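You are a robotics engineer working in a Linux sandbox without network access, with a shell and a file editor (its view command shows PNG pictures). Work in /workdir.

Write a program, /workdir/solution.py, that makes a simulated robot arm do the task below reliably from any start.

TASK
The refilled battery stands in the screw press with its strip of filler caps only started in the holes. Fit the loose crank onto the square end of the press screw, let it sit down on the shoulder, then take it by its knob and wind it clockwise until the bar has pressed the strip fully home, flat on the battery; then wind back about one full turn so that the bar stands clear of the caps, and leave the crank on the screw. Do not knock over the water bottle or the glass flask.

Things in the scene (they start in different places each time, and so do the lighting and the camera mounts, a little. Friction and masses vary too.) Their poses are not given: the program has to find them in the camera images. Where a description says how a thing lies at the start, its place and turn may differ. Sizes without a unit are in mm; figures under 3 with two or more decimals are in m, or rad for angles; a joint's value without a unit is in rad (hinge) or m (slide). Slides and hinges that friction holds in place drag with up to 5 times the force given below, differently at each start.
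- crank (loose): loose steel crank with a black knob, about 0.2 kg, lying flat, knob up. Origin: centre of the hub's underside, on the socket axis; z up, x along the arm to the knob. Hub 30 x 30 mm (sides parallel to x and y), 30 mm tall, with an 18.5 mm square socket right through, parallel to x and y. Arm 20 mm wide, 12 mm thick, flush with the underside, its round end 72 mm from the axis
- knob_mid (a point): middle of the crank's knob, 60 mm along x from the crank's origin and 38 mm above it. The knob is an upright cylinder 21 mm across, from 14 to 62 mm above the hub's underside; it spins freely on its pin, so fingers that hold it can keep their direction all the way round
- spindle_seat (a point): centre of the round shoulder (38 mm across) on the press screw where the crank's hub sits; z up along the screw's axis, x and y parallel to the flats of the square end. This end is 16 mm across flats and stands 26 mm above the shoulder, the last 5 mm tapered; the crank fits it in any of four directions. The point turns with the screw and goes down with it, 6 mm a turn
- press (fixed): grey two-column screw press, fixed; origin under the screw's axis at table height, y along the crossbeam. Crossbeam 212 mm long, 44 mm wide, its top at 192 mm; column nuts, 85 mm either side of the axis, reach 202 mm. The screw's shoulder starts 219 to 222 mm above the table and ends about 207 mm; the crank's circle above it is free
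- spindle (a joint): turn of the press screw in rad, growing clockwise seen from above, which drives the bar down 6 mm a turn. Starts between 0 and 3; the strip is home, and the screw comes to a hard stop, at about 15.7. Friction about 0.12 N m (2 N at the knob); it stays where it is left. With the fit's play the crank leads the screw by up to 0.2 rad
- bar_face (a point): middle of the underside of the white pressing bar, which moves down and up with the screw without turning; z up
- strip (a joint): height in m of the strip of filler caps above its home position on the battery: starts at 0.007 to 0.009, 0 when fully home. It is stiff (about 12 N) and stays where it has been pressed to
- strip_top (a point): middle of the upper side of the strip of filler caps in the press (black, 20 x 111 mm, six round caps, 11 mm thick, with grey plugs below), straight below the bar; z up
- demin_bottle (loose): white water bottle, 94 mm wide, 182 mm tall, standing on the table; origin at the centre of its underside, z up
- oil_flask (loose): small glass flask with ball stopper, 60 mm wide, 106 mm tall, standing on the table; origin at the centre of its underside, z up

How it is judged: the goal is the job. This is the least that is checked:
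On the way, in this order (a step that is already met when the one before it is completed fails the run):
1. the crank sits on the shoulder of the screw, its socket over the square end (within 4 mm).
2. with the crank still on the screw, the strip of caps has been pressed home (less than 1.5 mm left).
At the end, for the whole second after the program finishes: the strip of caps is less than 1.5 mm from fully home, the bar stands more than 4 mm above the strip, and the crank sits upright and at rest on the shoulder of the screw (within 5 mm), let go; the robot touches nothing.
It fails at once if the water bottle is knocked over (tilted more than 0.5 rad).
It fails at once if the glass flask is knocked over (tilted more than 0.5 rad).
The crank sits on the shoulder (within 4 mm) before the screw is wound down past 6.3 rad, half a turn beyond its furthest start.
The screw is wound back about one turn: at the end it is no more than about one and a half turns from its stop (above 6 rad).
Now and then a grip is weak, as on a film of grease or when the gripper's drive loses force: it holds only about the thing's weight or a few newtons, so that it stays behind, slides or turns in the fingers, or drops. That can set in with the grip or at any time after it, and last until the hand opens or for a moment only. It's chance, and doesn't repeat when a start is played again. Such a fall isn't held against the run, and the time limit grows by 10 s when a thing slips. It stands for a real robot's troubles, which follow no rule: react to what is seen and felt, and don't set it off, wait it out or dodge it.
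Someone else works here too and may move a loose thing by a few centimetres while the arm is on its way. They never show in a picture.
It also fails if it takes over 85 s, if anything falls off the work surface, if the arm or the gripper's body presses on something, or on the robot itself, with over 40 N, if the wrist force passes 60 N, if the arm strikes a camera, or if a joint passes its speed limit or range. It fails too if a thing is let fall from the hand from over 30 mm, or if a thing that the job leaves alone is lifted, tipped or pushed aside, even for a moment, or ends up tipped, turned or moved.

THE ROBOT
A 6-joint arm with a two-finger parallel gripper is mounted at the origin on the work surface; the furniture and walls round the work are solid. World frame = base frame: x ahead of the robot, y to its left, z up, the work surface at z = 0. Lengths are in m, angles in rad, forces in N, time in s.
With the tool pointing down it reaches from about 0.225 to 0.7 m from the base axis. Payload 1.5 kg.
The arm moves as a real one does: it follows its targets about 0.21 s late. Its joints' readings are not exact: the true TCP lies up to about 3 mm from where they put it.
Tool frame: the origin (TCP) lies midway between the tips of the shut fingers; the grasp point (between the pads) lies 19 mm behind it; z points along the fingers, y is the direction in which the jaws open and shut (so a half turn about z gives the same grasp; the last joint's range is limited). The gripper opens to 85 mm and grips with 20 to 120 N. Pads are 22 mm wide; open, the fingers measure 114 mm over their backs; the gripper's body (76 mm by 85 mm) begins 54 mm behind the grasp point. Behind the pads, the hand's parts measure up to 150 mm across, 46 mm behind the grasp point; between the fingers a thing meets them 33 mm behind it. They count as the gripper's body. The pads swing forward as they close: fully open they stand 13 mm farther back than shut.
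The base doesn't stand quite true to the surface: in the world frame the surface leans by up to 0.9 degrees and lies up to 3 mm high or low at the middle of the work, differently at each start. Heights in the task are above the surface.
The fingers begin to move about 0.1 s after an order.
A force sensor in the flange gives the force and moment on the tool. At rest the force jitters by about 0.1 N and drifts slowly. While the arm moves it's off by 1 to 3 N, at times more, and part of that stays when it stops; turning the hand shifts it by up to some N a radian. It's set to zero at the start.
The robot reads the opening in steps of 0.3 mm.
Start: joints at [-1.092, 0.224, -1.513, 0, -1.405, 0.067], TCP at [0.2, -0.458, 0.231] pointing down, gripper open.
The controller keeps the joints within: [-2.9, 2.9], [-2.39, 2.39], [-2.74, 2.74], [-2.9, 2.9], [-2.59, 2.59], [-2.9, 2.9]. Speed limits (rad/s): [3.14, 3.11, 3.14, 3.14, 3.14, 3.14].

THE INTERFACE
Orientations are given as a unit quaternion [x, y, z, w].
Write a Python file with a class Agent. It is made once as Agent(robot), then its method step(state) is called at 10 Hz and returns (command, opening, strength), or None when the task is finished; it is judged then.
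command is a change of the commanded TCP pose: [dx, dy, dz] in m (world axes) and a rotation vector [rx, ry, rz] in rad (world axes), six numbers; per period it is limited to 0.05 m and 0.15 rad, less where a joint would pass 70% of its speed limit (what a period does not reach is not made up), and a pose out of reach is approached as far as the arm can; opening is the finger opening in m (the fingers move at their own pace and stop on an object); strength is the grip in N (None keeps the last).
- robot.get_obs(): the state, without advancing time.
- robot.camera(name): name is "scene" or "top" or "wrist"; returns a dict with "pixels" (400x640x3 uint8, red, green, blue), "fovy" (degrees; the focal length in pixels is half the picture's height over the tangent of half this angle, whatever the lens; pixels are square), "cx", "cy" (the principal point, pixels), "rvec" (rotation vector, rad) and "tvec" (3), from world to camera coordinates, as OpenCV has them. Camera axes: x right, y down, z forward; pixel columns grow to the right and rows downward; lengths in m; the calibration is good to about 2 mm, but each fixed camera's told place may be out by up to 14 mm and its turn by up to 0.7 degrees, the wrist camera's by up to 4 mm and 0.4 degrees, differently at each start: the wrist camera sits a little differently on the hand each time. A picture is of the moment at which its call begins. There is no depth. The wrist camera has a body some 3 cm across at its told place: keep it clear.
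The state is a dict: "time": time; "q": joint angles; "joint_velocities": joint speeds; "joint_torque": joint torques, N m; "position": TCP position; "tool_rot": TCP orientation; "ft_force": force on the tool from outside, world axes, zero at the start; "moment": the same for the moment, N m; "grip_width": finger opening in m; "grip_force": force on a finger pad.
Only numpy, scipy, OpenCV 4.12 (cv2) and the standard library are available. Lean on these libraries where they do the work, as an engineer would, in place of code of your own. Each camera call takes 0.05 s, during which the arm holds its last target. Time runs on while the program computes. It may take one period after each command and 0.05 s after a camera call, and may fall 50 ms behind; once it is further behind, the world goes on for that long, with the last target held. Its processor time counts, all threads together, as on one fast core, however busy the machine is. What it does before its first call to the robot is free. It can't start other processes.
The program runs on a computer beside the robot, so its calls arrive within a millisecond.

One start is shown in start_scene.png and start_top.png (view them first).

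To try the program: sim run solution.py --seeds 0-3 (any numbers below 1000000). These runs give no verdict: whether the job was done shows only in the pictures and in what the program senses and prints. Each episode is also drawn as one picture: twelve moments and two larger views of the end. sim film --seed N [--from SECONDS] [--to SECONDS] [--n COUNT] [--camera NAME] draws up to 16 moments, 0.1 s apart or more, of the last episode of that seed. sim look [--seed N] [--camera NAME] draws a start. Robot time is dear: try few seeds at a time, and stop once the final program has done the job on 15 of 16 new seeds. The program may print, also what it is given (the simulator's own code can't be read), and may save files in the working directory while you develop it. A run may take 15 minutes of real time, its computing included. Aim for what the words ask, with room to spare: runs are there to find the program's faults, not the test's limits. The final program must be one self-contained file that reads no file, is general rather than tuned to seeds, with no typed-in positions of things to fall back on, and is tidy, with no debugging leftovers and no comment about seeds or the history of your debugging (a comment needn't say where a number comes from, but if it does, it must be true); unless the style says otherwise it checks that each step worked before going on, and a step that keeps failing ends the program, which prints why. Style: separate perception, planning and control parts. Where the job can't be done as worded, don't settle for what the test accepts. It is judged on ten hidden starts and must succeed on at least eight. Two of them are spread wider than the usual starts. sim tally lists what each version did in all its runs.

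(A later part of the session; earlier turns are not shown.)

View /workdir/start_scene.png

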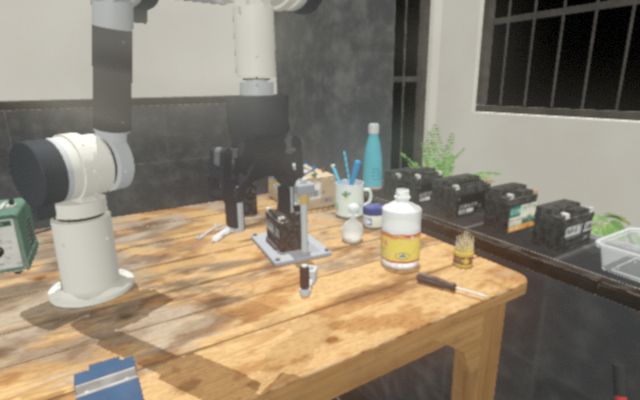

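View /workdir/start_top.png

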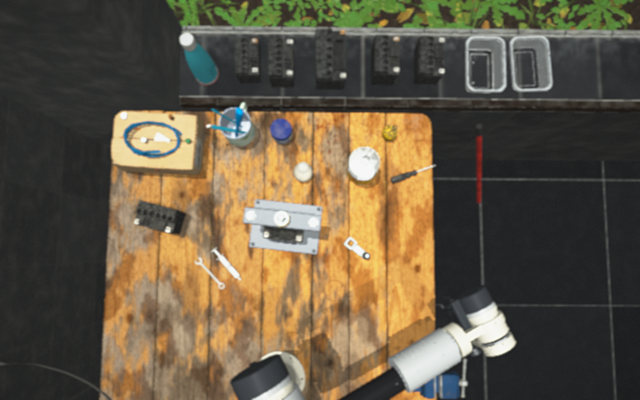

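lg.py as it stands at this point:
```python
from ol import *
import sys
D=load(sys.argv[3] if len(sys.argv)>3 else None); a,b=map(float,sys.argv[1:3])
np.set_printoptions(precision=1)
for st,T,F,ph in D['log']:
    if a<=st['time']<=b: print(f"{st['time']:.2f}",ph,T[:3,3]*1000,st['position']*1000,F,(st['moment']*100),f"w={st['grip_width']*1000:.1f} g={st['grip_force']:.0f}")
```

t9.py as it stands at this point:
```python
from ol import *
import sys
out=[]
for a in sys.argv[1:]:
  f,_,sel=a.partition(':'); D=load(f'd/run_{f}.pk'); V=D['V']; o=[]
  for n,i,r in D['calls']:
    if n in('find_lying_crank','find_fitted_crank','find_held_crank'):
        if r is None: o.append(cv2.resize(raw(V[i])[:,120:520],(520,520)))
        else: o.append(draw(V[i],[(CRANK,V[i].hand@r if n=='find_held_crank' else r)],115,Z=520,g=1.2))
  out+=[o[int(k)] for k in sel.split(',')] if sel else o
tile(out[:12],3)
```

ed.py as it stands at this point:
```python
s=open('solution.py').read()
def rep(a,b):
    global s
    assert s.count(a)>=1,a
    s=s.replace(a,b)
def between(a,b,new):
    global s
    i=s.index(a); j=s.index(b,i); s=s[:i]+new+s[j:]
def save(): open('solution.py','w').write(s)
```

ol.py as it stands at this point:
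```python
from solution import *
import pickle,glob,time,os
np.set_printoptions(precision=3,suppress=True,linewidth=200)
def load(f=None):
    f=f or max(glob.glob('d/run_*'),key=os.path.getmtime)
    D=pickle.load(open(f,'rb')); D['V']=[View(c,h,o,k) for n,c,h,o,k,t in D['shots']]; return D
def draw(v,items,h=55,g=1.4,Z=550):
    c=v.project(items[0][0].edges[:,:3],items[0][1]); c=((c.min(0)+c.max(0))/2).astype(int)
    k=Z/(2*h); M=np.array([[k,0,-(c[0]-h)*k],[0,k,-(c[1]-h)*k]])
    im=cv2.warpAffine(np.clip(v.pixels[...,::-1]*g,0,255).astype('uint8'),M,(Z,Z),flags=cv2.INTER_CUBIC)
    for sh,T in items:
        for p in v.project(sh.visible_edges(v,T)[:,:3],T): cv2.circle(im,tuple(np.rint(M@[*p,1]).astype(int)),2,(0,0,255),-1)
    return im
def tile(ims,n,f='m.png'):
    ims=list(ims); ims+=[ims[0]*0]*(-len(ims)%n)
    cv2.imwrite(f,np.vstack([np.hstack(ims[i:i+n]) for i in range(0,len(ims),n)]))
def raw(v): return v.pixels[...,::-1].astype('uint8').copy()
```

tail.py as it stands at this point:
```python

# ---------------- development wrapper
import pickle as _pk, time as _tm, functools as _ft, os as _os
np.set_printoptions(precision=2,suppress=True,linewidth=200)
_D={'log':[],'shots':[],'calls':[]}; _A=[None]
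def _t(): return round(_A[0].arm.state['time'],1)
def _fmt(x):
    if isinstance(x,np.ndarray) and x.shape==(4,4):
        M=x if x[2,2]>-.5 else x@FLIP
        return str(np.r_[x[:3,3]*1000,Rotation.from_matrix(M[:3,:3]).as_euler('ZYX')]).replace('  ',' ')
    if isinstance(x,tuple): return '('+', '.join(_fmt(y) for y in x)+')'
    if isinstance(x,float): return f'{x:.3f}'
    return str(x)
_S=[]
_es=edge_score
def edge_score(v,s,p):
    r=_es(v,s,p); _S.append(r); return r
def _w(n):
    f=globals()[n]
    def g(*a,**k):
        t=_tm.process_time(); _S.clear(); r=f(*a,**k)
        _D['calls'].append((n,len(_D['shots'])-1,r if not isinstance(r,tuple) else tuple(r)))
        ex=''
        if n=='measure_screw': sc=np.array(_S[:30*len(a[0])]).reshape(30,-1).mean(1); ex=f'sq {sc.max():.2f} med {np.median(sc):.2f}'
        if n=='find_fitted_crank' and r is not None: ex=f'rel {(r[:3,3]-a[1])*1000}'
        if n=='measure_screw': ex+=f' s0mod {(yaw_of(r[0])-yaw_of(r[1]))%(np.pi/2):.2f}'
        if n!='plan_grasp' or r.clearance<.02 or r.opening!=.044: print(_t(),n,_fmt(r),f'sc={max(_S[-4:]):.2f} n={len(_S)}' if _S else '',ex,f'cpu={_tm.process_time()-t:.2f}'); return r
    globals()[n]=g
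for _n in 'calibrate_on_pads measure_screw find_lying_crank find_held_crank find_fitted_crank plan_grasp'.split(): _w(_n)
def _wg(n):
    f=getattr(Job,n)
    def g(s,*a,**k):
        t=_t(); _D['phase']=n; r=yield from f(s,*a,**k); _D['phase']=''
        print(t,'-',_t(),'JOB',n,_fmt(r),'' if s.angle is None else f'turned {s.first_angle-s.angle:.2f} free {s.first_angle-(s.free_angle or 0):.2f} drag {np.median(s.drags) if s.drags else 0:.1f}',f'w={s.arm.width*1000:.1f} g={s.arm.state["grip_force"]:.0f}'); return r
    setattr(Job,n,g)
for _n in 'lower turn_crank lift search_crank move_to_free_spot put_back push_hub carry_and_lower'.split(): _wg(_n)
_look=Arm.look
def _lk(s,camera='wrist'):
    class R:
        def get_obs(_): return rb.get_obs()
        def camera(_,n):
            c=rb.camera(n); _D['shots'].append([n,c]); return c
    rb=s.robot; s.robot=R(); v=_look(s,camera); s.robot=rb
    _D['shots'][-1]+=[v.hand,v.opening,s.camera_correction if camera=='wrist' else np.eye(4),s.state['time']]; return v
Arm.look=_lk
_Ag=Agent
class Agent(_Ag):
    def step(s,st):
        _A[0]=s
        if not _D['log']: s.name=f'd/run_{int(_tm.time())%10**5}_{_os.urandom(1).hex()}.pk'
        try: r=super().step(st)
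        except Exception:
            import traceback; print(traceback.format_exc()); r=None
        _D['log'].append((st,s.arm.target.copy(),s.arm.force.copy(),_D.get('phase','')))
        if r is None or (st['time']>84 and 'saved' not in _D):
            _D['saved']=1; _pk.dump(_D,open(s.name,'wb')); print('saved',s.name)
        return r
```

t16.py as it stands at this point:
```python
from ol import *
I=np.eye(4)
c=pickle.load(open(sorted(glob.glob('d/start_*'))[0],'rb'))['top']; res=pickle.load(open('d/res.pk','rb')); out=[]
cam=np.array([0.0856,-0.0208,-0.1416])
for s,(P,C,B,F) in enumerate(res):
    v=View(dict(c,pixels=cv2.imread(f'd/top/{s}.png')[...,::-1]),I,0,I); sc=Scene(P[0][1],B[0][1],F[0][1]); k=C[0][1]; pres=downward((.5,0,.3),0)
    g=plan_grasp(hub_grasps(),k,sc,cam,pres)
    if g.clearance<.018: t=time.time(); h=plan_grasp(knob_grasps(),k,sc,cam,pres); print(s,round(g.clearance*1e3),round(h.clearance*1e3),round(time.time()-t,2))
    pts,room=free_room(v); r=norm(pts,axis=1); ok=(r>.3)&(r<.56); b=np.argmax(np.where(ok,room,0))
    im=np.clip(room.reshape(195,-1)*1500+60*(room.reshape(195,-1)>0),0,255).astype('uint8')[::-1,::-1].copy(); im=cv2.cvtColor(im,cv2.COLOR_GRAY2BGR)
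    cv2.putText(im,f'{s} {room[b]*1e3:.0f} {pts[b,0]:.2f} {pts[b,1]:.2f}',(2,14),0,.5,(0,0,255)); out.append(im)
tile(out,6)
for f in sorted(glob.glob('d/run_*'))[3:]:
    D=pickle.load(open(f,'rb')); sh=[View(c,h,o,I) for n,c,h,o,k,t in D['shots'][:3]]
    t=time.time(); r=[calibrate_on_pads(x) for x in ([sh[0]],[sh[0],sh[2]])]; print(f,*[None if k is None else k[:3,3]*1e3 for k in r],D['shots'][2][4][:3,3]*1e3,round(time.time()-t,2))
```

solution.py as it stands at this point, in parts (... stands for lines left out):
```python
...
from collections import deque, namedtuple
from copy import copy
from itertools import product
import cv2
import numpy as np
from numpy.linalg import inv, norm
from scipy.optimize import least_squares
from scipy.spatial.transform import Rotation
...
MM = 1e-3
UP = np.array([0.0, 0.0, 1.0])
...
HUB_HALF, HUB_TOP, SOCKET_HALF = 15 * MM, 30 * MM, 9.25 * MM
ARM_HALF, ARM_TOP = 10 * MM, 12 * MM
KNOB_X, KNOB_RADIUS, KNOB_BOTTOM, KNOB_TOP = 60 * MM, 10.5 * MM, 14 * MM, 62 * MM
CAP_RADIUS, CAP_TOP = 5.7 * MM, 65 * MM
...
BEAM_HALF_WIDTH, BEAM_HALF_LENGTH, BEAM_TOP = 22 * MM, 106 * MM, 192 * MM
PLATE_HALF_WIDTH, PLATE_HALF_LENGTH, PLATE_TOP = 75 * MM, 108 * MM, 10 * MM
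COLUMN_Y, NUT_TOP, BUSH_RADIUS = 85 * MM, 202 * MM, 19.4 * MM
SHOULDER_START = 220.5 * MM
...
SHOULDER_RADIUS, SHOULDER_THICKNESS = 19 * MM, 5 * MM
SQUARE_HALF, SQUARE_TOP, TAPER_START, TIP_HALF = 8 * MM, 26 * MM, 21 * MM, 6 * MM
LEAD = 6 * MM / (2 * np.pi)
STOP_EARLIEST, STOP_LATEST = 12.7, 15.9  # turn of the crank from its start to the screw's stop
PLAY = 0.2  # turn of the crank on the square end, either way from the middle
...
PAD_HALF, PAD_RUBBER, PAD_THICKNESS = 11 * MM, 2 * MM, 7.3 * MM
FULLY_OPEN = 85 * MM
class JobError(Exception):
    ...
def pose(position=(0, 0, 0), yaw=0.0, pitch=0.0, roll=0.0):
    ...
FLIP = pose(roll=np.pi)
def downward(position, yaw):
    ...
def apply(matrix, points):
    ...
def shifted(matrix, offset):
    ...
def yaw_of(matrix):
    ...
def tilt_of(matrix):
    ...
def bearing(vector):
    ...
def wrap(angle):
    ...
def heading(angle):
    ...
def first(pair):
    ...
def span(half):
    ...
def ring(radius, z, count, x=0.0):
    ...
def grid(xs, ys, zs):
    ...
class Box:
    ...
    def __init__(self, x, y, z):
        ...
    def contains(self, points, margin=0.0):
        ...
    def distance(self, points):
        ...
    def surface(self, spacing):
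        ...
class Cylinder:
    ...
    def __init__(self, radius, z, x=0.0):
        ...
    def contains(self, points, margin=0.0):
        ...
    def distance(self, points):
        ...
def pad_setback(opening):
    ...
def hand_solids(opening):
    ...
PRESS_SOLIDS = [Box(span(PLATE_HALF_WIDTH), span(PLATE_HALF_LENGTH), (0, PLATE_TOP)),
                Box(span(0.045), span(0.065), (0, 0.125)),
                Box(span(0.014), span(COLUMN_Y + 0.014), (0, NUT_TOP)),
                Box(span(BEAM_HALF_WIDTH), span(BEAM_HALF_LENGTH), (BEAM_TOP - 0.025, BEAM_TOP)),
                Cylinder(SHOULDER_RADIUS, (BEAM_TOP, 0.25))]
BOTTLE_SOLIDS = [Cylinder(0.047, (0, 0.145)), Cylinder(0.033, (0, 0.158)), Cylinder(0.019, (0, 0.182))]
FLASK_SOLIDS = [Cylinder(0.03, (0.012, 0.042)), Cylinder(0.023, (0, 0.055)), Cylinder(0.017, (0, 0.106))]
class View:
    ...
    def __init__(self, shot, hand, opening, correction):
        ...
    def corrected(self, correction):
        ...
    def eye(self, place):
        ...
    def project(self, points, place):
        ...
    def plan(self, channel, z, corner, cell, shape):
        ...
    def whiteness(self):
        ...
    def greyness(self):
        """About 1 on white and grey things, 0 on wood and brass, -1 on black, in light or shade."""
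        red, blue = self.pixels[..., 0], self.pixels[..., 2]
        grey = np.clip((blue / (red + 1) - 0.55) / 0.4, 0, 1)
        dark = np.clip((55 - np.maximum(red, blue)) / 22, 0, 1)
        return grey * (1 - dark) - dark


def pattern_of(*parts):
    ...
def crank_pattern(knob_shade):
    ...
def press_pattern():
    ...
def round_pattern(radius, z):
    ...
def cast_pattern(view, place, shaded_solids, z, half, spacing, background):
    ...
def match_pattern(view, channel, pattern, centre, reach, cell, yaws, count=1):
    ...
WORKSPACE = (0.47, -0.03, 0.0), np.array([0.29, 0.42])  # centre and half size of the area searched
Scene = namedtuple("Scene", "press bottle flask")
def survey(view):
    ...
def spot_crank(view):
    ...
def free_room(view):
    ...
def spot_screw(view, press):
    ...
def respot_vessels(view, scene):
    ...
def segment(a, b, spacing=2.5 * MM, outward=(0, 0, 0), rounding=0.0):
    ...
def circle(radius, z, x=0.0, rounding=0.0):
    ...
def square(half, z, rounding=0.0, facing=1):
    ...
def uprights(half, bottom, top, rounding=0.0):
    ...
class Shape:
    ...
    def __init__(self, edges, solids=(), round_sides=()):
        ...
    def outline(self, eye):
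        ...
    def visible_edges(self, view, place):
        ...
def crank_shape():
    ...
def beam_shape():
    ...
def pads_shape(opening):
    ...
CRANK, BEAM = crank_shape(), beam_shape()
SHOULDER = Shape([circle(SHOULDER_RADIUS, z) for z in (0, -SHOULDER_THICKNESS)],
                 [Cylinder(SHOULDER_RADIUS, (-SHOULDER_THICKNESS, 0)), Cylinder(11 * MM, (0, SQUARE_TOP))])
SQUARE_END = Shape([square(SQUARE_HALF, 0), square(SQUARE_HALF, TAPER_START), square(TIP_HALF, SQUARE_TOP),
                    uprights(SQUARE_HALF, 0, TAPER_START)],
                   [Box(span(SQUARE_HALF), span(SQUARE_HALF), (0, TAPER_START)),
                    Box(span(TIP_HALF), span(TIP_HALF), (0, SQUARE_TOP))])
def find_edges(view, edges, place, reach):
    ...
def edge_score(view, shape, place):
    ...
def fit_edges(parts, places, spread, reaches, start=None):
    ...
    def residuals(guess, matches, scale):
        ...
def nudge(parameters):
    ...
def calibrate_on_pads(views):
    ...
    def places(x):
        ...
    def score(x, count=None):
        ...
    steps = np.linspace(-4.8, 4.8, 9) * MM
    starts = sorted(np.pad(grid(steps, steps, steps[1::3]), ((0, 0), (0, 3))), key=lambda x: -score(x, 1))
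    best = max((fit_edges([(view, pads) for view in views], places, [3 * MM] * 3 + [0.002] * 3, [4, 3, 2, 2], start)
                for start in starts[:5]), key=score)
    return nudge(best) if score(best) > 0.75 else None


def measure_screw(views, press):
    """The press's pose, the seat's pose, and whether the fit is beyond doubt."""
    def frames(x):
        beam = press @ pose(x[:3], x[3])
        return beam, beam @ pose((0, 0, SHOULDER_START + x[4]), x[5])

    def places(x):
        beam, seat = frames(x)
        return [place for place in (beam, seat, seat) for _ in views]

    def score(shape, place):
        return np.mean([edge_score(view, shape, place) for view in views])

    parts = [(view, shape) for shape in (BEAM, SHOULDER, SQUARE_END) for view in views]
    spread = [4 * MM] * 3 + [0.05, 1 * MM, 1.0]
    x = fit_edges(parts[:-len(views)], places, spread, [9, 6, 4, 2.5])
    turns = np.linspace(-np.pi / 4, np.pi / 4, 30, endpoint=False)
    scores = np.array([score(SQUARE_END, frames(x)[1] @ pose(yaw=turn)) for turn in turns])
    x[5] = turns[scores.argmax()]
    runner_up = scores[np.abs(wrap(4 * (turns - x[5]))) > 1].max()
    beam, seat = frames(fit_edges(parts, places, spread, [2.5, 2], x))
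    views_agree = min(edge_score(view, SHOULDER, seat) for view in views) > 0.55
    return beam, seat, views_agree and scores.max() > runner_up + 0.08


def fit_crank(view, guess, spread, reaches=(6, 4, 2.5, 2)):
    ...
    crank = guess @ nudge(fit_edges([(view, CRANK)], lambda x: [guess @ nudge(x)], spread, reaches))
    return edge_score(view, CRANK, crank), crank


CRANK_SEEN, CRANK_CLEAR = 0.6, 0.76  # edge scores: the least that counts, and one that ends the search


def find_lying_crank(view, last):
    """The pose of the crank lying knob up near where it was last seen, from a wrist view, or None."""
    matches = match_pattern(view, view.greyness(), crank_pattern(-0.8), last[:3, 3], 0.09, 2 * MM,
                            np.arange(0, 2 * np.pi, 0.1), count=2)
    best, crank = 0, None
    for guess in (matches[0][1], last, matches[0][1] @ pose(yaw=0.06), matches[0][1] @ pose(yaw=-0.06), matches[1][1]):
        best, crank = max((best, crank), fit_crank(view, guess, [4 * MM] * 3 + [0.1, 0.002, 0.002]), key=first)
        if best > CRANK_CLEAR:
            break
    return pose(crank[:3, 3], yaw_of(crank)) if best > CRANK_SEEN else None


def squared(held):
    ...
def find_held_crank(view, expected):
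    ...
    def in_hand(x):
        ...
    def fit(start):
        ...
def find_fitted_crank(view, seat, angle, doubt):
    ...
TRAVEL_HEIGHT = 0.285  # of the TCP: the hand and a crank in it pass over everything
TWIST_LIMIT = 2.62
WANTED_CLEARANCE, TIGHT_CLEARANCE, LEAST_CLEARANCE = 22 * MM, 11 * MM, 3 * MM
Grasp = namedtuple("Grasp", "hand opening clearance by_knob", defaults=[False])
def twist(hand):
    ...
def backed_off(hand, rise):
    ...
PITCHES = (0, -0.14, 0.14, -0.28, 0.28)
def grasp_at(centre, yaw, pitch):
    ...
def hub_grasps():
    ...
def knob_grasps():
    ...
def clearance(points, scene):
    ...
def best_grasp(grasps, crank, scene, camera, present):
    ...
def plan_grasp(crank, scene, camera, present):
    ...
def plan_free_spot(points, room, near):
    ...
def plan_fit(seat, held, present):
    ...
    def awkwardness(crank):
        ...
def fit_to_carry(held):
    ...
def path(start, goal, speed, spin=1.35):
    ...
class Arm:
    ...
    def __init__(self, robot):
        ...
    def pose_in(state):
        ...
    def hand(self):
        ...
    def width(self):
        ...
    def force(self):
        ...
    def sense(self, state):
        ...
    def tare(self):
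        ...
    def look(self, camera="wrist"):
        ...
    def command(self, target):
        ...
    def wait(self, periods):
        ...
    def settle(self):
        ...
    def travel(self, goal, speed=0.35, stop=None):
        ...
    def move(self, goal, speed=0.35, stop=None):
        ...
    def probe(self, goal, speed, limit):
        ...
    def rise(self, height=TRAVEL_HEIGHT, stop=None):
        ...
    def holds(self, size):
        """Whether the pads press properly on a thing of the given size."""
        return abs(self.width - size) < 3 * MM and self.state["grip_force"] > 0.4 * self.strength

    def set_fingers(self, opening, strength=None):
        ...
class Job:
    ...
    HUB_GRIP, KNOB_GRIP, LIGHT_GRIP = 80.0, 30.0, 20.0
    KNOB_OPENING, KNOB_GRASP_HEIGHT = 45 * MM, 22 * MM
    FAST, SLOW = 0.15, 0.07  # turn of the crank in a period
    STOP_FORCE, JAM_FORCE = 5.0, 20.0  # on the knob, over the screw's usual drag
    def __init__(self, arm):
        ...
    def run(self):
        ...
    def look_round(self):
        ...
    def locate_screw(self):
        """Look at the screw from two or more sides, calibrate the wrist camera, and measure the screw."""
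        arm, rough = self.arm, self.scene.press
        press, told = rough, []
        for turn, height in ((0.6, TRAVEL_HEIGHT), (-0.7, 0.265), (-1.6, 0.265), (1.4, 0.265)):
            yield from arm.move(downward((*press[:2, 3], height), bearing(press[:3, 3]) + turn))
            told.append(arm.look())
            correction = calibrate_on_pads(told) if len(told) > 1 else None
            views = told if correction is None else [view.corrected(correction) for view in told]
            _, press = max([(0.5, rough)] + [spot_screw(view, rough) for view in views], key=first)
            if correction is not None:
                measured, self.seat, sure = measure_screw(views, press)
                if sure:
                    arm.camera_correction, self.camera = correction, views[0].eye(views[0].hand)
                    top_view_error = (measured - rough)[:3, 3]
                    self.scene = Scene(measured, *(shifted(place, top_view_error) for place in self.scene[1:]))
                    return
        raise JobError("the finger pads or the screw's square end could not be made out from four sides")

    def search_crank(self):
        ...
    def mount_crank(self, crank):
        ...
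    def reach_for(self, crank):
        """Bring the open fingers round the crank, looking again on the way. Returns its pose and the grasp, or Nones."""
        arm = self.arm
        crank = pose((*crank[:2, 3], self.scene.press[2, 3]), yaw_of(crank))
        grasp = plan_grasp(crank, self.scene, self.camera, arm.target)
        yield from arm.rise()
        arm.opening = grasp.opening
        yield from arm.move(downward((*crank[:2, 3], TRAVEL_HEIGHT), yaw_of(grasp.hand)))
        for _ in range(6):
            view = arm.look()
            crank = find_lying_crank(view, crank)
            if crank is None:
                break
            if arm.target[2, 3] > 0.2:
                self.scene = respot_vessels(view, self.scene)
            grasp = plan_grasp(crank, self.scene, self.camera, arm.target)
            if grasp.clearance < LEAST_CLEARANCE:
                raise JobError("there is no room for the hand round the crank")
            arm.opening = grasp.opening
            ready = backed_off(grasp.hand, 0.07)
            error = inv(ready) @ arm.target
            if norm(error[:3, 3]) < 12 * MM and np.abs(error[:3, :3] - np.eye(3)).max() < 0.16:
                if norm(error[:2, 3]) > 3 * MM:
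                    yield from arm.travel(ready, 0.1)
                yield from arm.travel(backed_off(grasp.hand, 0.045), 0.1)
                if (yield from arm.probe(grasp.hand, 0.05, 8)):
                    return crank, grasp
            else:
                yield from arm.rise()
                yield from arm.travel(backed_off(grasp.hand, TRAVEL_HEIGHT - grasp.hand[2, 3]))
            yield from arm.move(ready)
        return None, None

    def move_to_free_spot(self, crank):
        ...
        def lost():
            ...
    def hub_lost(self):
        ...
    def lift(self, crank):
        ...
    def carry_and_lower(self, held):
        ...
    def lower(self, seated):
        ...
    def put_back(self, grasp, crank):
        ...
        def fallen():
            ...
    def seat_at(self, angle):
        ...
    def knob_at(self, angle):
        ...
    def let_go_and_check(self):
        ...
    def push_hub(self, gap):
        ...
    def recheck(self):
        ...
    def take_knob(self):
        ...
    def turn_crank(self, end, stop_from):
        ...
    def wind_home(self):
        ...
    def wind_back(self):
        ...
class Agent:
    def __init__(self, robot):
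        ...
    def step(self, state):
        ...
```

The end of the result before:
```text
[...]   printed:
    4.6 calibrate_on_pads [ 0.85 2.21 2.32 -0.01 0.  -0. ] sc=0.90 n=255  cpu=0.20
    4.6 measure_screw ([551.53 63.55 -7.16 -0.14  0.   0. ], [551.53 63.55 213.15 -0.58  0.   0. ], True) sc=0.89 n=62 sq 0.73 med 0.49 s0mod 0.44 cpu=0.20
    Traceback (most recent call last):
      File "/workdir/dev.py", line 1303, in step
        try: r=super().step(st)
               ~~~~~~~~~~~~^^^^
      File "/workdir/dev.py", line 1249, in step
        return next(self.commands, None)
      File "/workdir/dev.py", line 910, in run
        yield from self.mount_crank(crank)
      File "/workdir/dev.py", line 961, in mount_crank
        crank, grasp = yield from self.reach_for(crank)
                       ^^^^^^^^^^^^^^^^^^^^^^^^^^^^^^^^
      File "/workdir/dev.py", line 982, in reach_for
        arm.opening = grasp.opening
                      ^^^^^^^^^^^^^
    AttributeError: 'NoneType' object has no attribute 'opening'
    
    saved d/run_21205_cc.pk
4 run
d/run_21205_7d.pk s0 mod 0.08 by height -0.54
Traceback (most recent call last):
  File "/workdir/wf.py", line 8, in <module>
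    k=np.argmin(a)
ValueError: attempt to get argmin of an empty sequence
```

```bash
cd /workdir; python3 - <<'E'
t=open('tail.py').read()
t=t.replace(":.2f}'); return r\n    globals",":.2f}')\n        return r\n    globals")
open('tail.py','w').write(t)
E
wc -l solution.py; grep -n "^def \|^class " solution.py | awk '{print $2}' | sort | uniq -d; python3 lg.py 18.2 19.6 d/run_21205_7d.pk; python3 lg.py 25.3 27.6 d/run_21205_7d.pk; python3 t9.py 21205_7d:0,1,2,3,7,9; sim film --seed 9 --from 25 --to 27.2 --n 12 --camera wrist
```

View /workdir/m.png

```text
1252 solution.py
18.24  [ 586.2 -111.8   39. ] [ 586.  -111.9   40.3] [ 0.1  0.3 -0.2] [5.7 7.5 0.6] w=31.9 g=0
18.34 move_to_free_spot [ 586.2 -111.8   39. ] [ 586.2 -112.    39.9] [ 0.   0.3 -0.3] [5.4 6.7 0.3] w=31.9 g=0
18.44 move_to_free_spot [ 586.2 -111.8   39. ] [ 586.3 -112.    39.8] [ 0.1  0.4 -0.2] [5.2 7.4 0.6] w=31.9 g=0
18.54 move_to_free_spot [ 586.2 -111.8   39. ] [ 586.4 -112.1   39.9] [-2.2  0.7  8.3] [-7.2 26.2 -1.7] w=19.1 g=43
18.64 move_to_free_spot [ 586.2 -111.8   39. ] [ 586.6 -112.2   40.1] [-1.1  2.7 11.5] [26.4  5.4  2.1] w=17.7 g=78
18.74 move_to_free_spot [ 586.2 -111.8   39. ] [ 586.6 -112.2   40.1] [-1.1  2.6 11.7] [23.2  8.7  2. ] w=17.7 g=78
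18.84 move_to_free_spot [ 586.2 -111.8   39. ] [ 586.6 -112.2   40.1] [-0.9  2.8 11.7] [24.5  7.5  2.5] w=17.7 g=78
18.94 move_to_free_spot [ 586.2 -111.8   39. ] [ 586.6 -112.2   40.1] [-1.   2.7 11.6] [25.1  8.5  3.1] w=17.7 g=78
19.04 move_to_free_spot [ 586.2 -111.8   39. ] [ 586.6 -112.2   40.1] [-1.1  2.5 11.5] [24.3  7.9  2.6] w=17.7 g=78
19.14 move_to_free_spot [ 586.2 -111.8   39. ] [ 586.6 -112.2   40.1] [-1.   2.4 11.6] [24.8  7.2  2. ] w=17.7 g=78
19.24 move_to_free_spot [ 586.2 -111.8   39. ] [ 586.6 -112.2   40.1] [-0.9  2.6 11.4] [23.1  7.7  3.4] w=17.7 g=78
19.34 move_to_free_spot [ 586.2 -111.8   39. ] [ 586.6 -112.2   40.1] [-0.9  2.7 11.7] [23.5  7.9  1.9] w=17.7 g=78
19.44 move_to_free_spot [ 586.2 -111.8   39. ] [ 586.4 -112.3   39.8] [-0.1  0.6 -1. ] [ 3.1  9.3 -0.2] w=30.9 g=0
19.54 move_to_free_spot [ 586.2 -111.8   39. ] [ 586.4 -112.3   39.8] [ 0.3  0.4 -0.8] [ 3.7  8.1 -0.3] w=31.9 g=0
25.35 move_to_free_spot [ 585.8 -112.5   38.6] [ 585.8 -112.7   39.5] [-0.   0.9  0.7] [ 5.3  6.9 -0.6] w=31.9 g=0
25.45 move_to_free_spot [ 585.8 -112.5   38.6] [ 585.9 -112.7   39.4] [-0.   0.8  0.8] [4.7 8.2 0.7] w=31.9 g=0
25.55 move_to_free_spot [ 585.8 -112.5   38.6] [ 586.  -112.8   39.5] [-2.6  0.9  9.8] [-5.7 27.2 -2.4] w=19.1 g=44
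25.65 move_to_free_spot [ 585.8 -112.5   38.6] [ 586.2 -113.    39.6] [-1.3  2.5 12.8] [26.8  4.   3. ] w=18.0 g=78
25.75 move_to_free_spot [ 585.5 -112.3   41.1] [ 586.2 -113.    39.6] [-1.4  2.4 13. ] [23.9  7.2  2.6] w=18.0 g=78
25.85 move_to_free_spot [ 584.9 -111.9   46.1] [ 586.2 -113.    39.6] [-1.3  2.4 12.8] [24.8  6.2  2.8] w=18.0 g=78
25.95 move_to_free_spot [ 584.6 -111.7   48.6] [ 586.2 -113.    39.6] [-1.3  2.5 12.8] [25.4  6.5  3.2] w=18.0 g=78
26.05 move_to_free_spot [ 584.6 -111.7   48.6] [ 586.1 -113.    39.8] [0.  1.  1.4] [9.1 9.3 0.7] w=17.7 g=78
26.15 move_to_free_spot [ 584.6 -111.7   48.6] [ 584.9 -112.9   41.3] [ 0.   0.3 -2.6] [14.5  5.5 -0.7] w=17.7 g=78
26.25 move_to_free_spot [ 584.6 -111.7   48.6] [ 584.3 -113.    44.6] [-0.1  1.  -2.6] [11.4  2.9 -0.6] w=17.7 g=78
26.35 move_to_free_spot [ 584.6 -111.7   48.6] [ 584.3 -113.    46.8] [ 0.4  0.7 -2.5] [11.8  3.4 -0.2] w=17.7 g=78
26.45 move_to_free_spot [ 584.6 -111.7   48.6] [ 584.2 -113.    47.8] [ 0.6  0.7 -2.7] [10.6  4.6 -1.1] w=17.7 g=78
26.55 move_to_free_spot [ 584.9 -111.9   46.1] [ 584.1 -113.    48.2] [ 0.4  0.9 -2.9] [10.9  4.8 -2.1] w=17.7 g=78
26.65 move_to_free_spot [ 585.5 -112.3   41.1] [ 584.1 -113.1   48.4] [ 0.3  0.8 -2.9] [11.7  2.2  0.1] w=17.7 g=78
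26.75 move_to_free_spot [ 585.8 -112.5   38.6] [ 584.1 -112.9   48.4] [-0.2  0.9 -3.3] [11.1  3.3  0.6] w=17.7 g=78
26.85 move_to_free_spot [ 585.8 -112.5   38.6] [ 584.  -112.8   48.3] [-0.1  1.2 -2.2] [ 9.3  6.3 -0.7] w=17.7 g=78
26.95 move_to_free_spot [ 585.8 -112.5   38.6] [ 585.3 -112.8   45.7] [ 0.   0.5 -1.6] [12.2  0.6  1.4] w=17.7 g=78
27.05 move_to_free_spot [ 585.8 -112.5   38.6] [ 585.4 -112.7   42.1] [ 0.1  0.3 -1.7] [14.2  3.8  0.3] w=17.7 g=78
27.15 move_to_free_spot [ 585.8 -112.5   38.6] [ 585.5 -112.7   40.4] [-0.   0.5 -1.4] [13.3  4.5  1.2] w=17.7 g=78
27.25 move_to_free_spot [ 585.8 -112.5   38.6] [ 585.7 -112.7   39.9] [-0.4  0.8  0.1] [7.6 7.3 1.4] w=17.7 g=79
27.35 move_to_free_spot [ 585.8 -112.5   38.6] [ 585.8 -112.7   39.8] [-0.7  1.   2.1] [ 1.6 14.5  0.8] w=17.7 g=79
27.45 move_to_free_spot [ 585.8 -112.5   38.6] [ 585.8 -112.7   39.5] [0.1 0.8 0.9] [5.4 7.  0.8] w=30.9 g=0
27.55 move_to_free_spot [ 585.8 -112.5   38.6] [ 585.7 -112.7   39.4] [0.1 0.5 0.8] [4.6 8.3 0.3] w=31.9 g=0
picture: /workdir/pics/part_0_9.png
```

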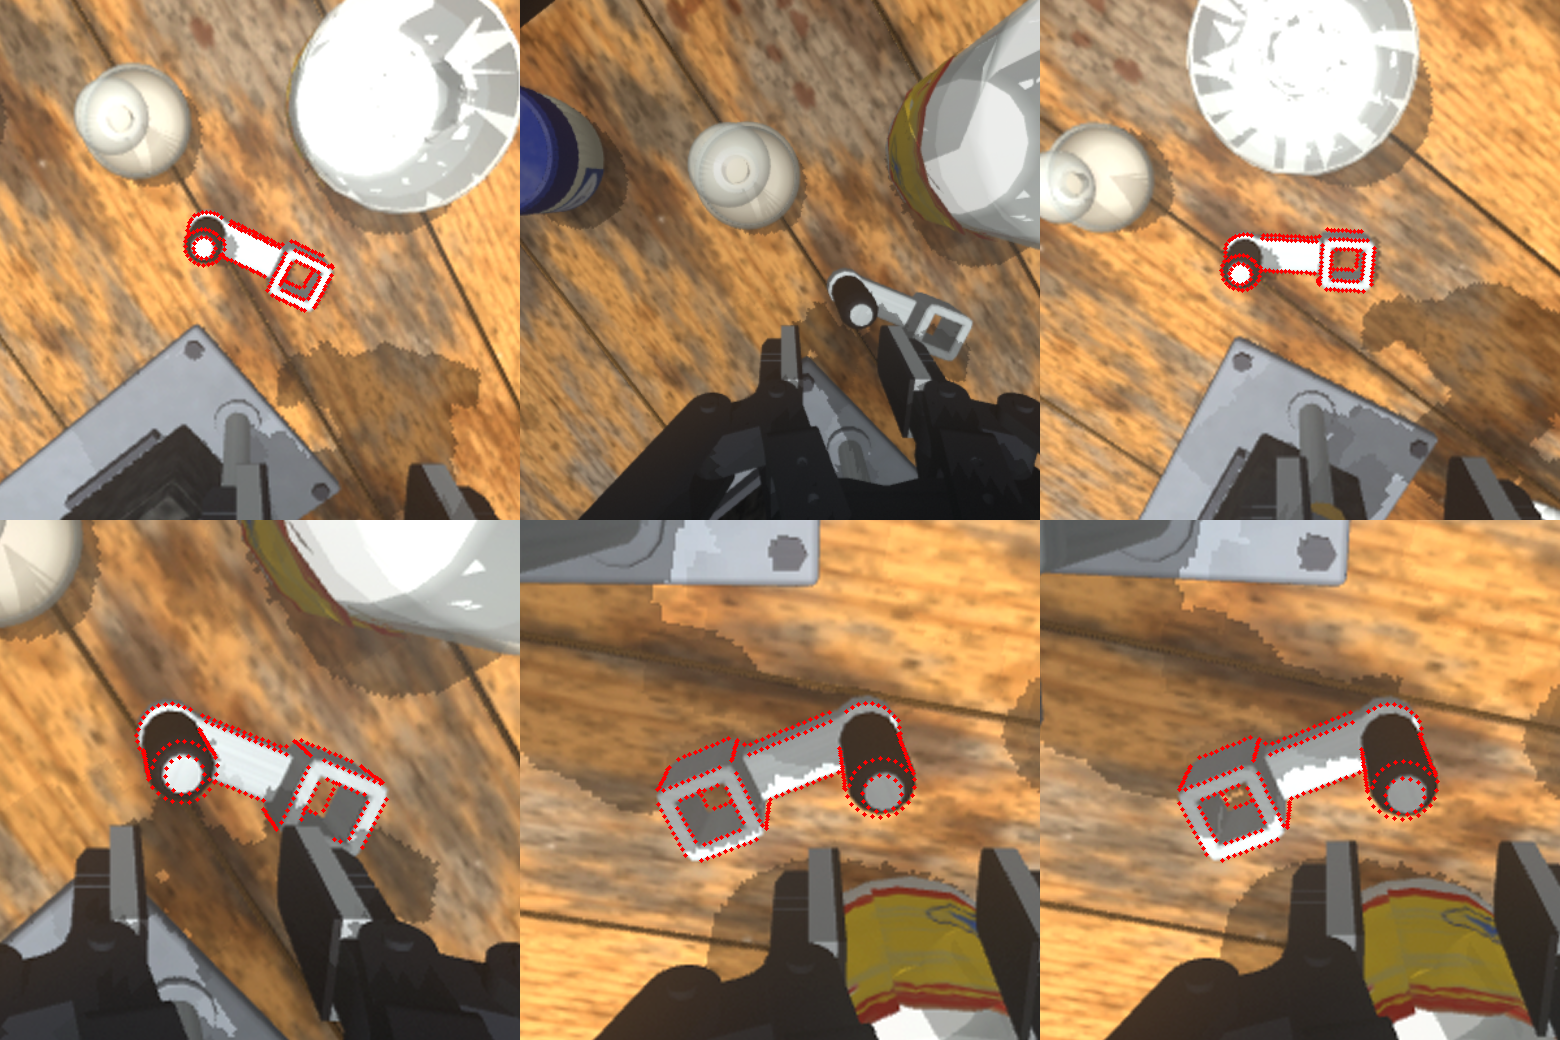

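```bash
cd /workdir; python3 - <<'E'
from ed import *
rep('''        dark = np.clip((55 - np.maximum(red, blue)) / 22, 0, 1)
        return grey * (1 - dark) - dark
''','''        light = np.maximum(red, blue)
        dark = np.clip((0.34 - light / np.percentile(light[::4, ::4], 80)) / 0.1, 0, 1)
        return grey * (1 - dark) - dark

    def without_fingers(self, channel):
        """The channel of a wrist view with zero where the fingers and their links are."""
        for solid in hand_solids(self.opening)[1:]:
            corners = np.rint(self.project(solid.surface(1), self.hand)).astype(np.int32)
            cv2.fillConvexPoly(channel, cv2.convexHull(corners), 0)
        return channel
''')
rep('''    matches = match_pattern(view, view.greyness(), crank_pattern(-0.8), last[:3, 3], 0.09, 2 * MM,
                            np.arange(0, 2 * np.pi, 0.1), count=2)
    best, crank = 0, None
    for guess in (matches[0][1], last, matches[0][1] @ pose(yaw=0.06), matches[0][1] @ pose(yaw=-0.06), matches[1][1]):
''','''    matches = match_pattern(view, view.without_fingers(view.greyness()), crank_pattern(-0.6), last[:3, 3], 0.09,
                            2 * MM, np.arange(0, 2 * np.pi, 0.1), count=3)
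    likeliest, *others = (place for _, place in matches)
    best, crank = 0, None
    for guess in (likeliest, last, likeliest @ pose(yaw=0.06), likeliest @ pose(yaw=-0.06), *others):
''')
rep("return abs(self.width - size) < 3 * MM and","return -5 * MM < self.width - size < 2.5 * MM and")
between("        grasp = plan_grasp(crank, self.scene, self.camera, arm.target)\n        yield from arm.rise()","            if arm.target[2, 3] > 0.2:",'''        grasp = plan_grasp(crank, self.scene, self.camera, arm.target)
        yield from arm.rise()
        arm.opening = grasp.opening
        yield from arm.move(downward((*crank[:2, 3], TRAVEL_HEIGHT), yaw_of(grasp.hand)))
        for _ in range(6):
            view, overhead = arm.look(), arm.target[2, 3] > 0.2
            seen = find_lying_crank(view, crank)
            if seen is None and overhead:
                break
            if seen is None:
                yield from arm.move(backed_off(arm.target, TRAVEL_HEIGHT - arm.target[2, 3]))
                continue
            crank = seen
''')
rep("            if arm.target[2, 3] > 0.2:\n","            if overhead:\n")
save()
E
cat > t17.py <<'E'
from ol import *
import solution as S
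rng=np.random.default_rng(0); bad=0;n=0; sp=[]
for f in sorted(glob.glob('d/run_*'))[3:]:
    D=load(f); last=None
    for nm,i,r in D['calls']:
        if nm=='find_lying_crank':
            ref=r if r is not None else last; last=ref
            if ref is None: continue
            v=D['V'][i]; g=S.find_lying_crank(v,shifted(ref,np.r_[rng.uniform(-.03,.03,2),0])); n+=1
            if g is None or norm((g-ref)[:2,3])>.002 or edge_score(v,CRANK,g)<.7: print(f,i,v.hand[2,3].round(2),None if g is None else ((g-ref)[:3,3]*1e3,round(edge_score(v,CRANK,g),2)),round(edge_score(v,CRANK,ref),2))
        if nm=='measure_screw': sp.append([spot_screw(v,r[0])[0] for v in D['V'] if v.opening>.08 and v.hand[2,3]>.25][:2])
print(n,np.round(sp,2).tolist())
I=np.eye(4); c=pickle.load(open(sorted(glob.glob('d/start_*'))[0],'rb'))['top']; res=pickle.load(open('d/res.pk','rb')); o=[]
for s,(P,C,B,F) in enumerate(res):
    v=View(dict(c,pixels=cv2.imread(f'd/top/{s}.png')[...,::-1]),I,0,I); sc=survey(v); k=spot_crank(v)
    o.append([norm((a-b[0][1])[:2,3])*1e3 for a,b in zip((*sc,k),(P,B,F,C))]+list(plan_free_spot(*free_room(v),k[:3,3])))
o=np.array(o); print(o.max(0),o.min(0))
E
python3 t17.py
```

```text
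d/run_20915795.pk 5 0.08 (array([0.001, 0.001, 0.006]), 0.7) 0.7
d/run_20974734.pk 5 0.08 None 0.79
d/run_20974734.pk 8 0.08 None 0.8
d/run_20974734.pk 11 0.08 None 0.8
d/run_20974734.pk 14 0.08 (array([-2.428, -3.53 ,  4.711]), 0.67) 0.8
d/run_20974734.pk 17 0.08 None 0.8
d/run_21205_7d.pk 4 0.11 (array([-15.817, -14.887,   0.986]), 0.58) 0.43
d/run_21205_7d.pk 7 0.11 (array([ 0.999, -1.153,  0.293]), 0.61) 0.71
50 [[0.92, 0.9], [0.89, 0.81], [0.89, 0.89], [0.92, 0.88], [0.88, 0.88], [0.88, 0.62], [0.82, 0.75], [0.82, 0.88], [0.69, 0.86], [0.88, 0.88], [0.86, 0.9], [0.91, 0.89], [0.88, 0.86], [0.84, 0.88], [0.87, 0.9]]
[ 5.    10.44   3.162  0.     0.484  0.254] [ 0.     1.     1.     0.     0.216 -0.338]
```

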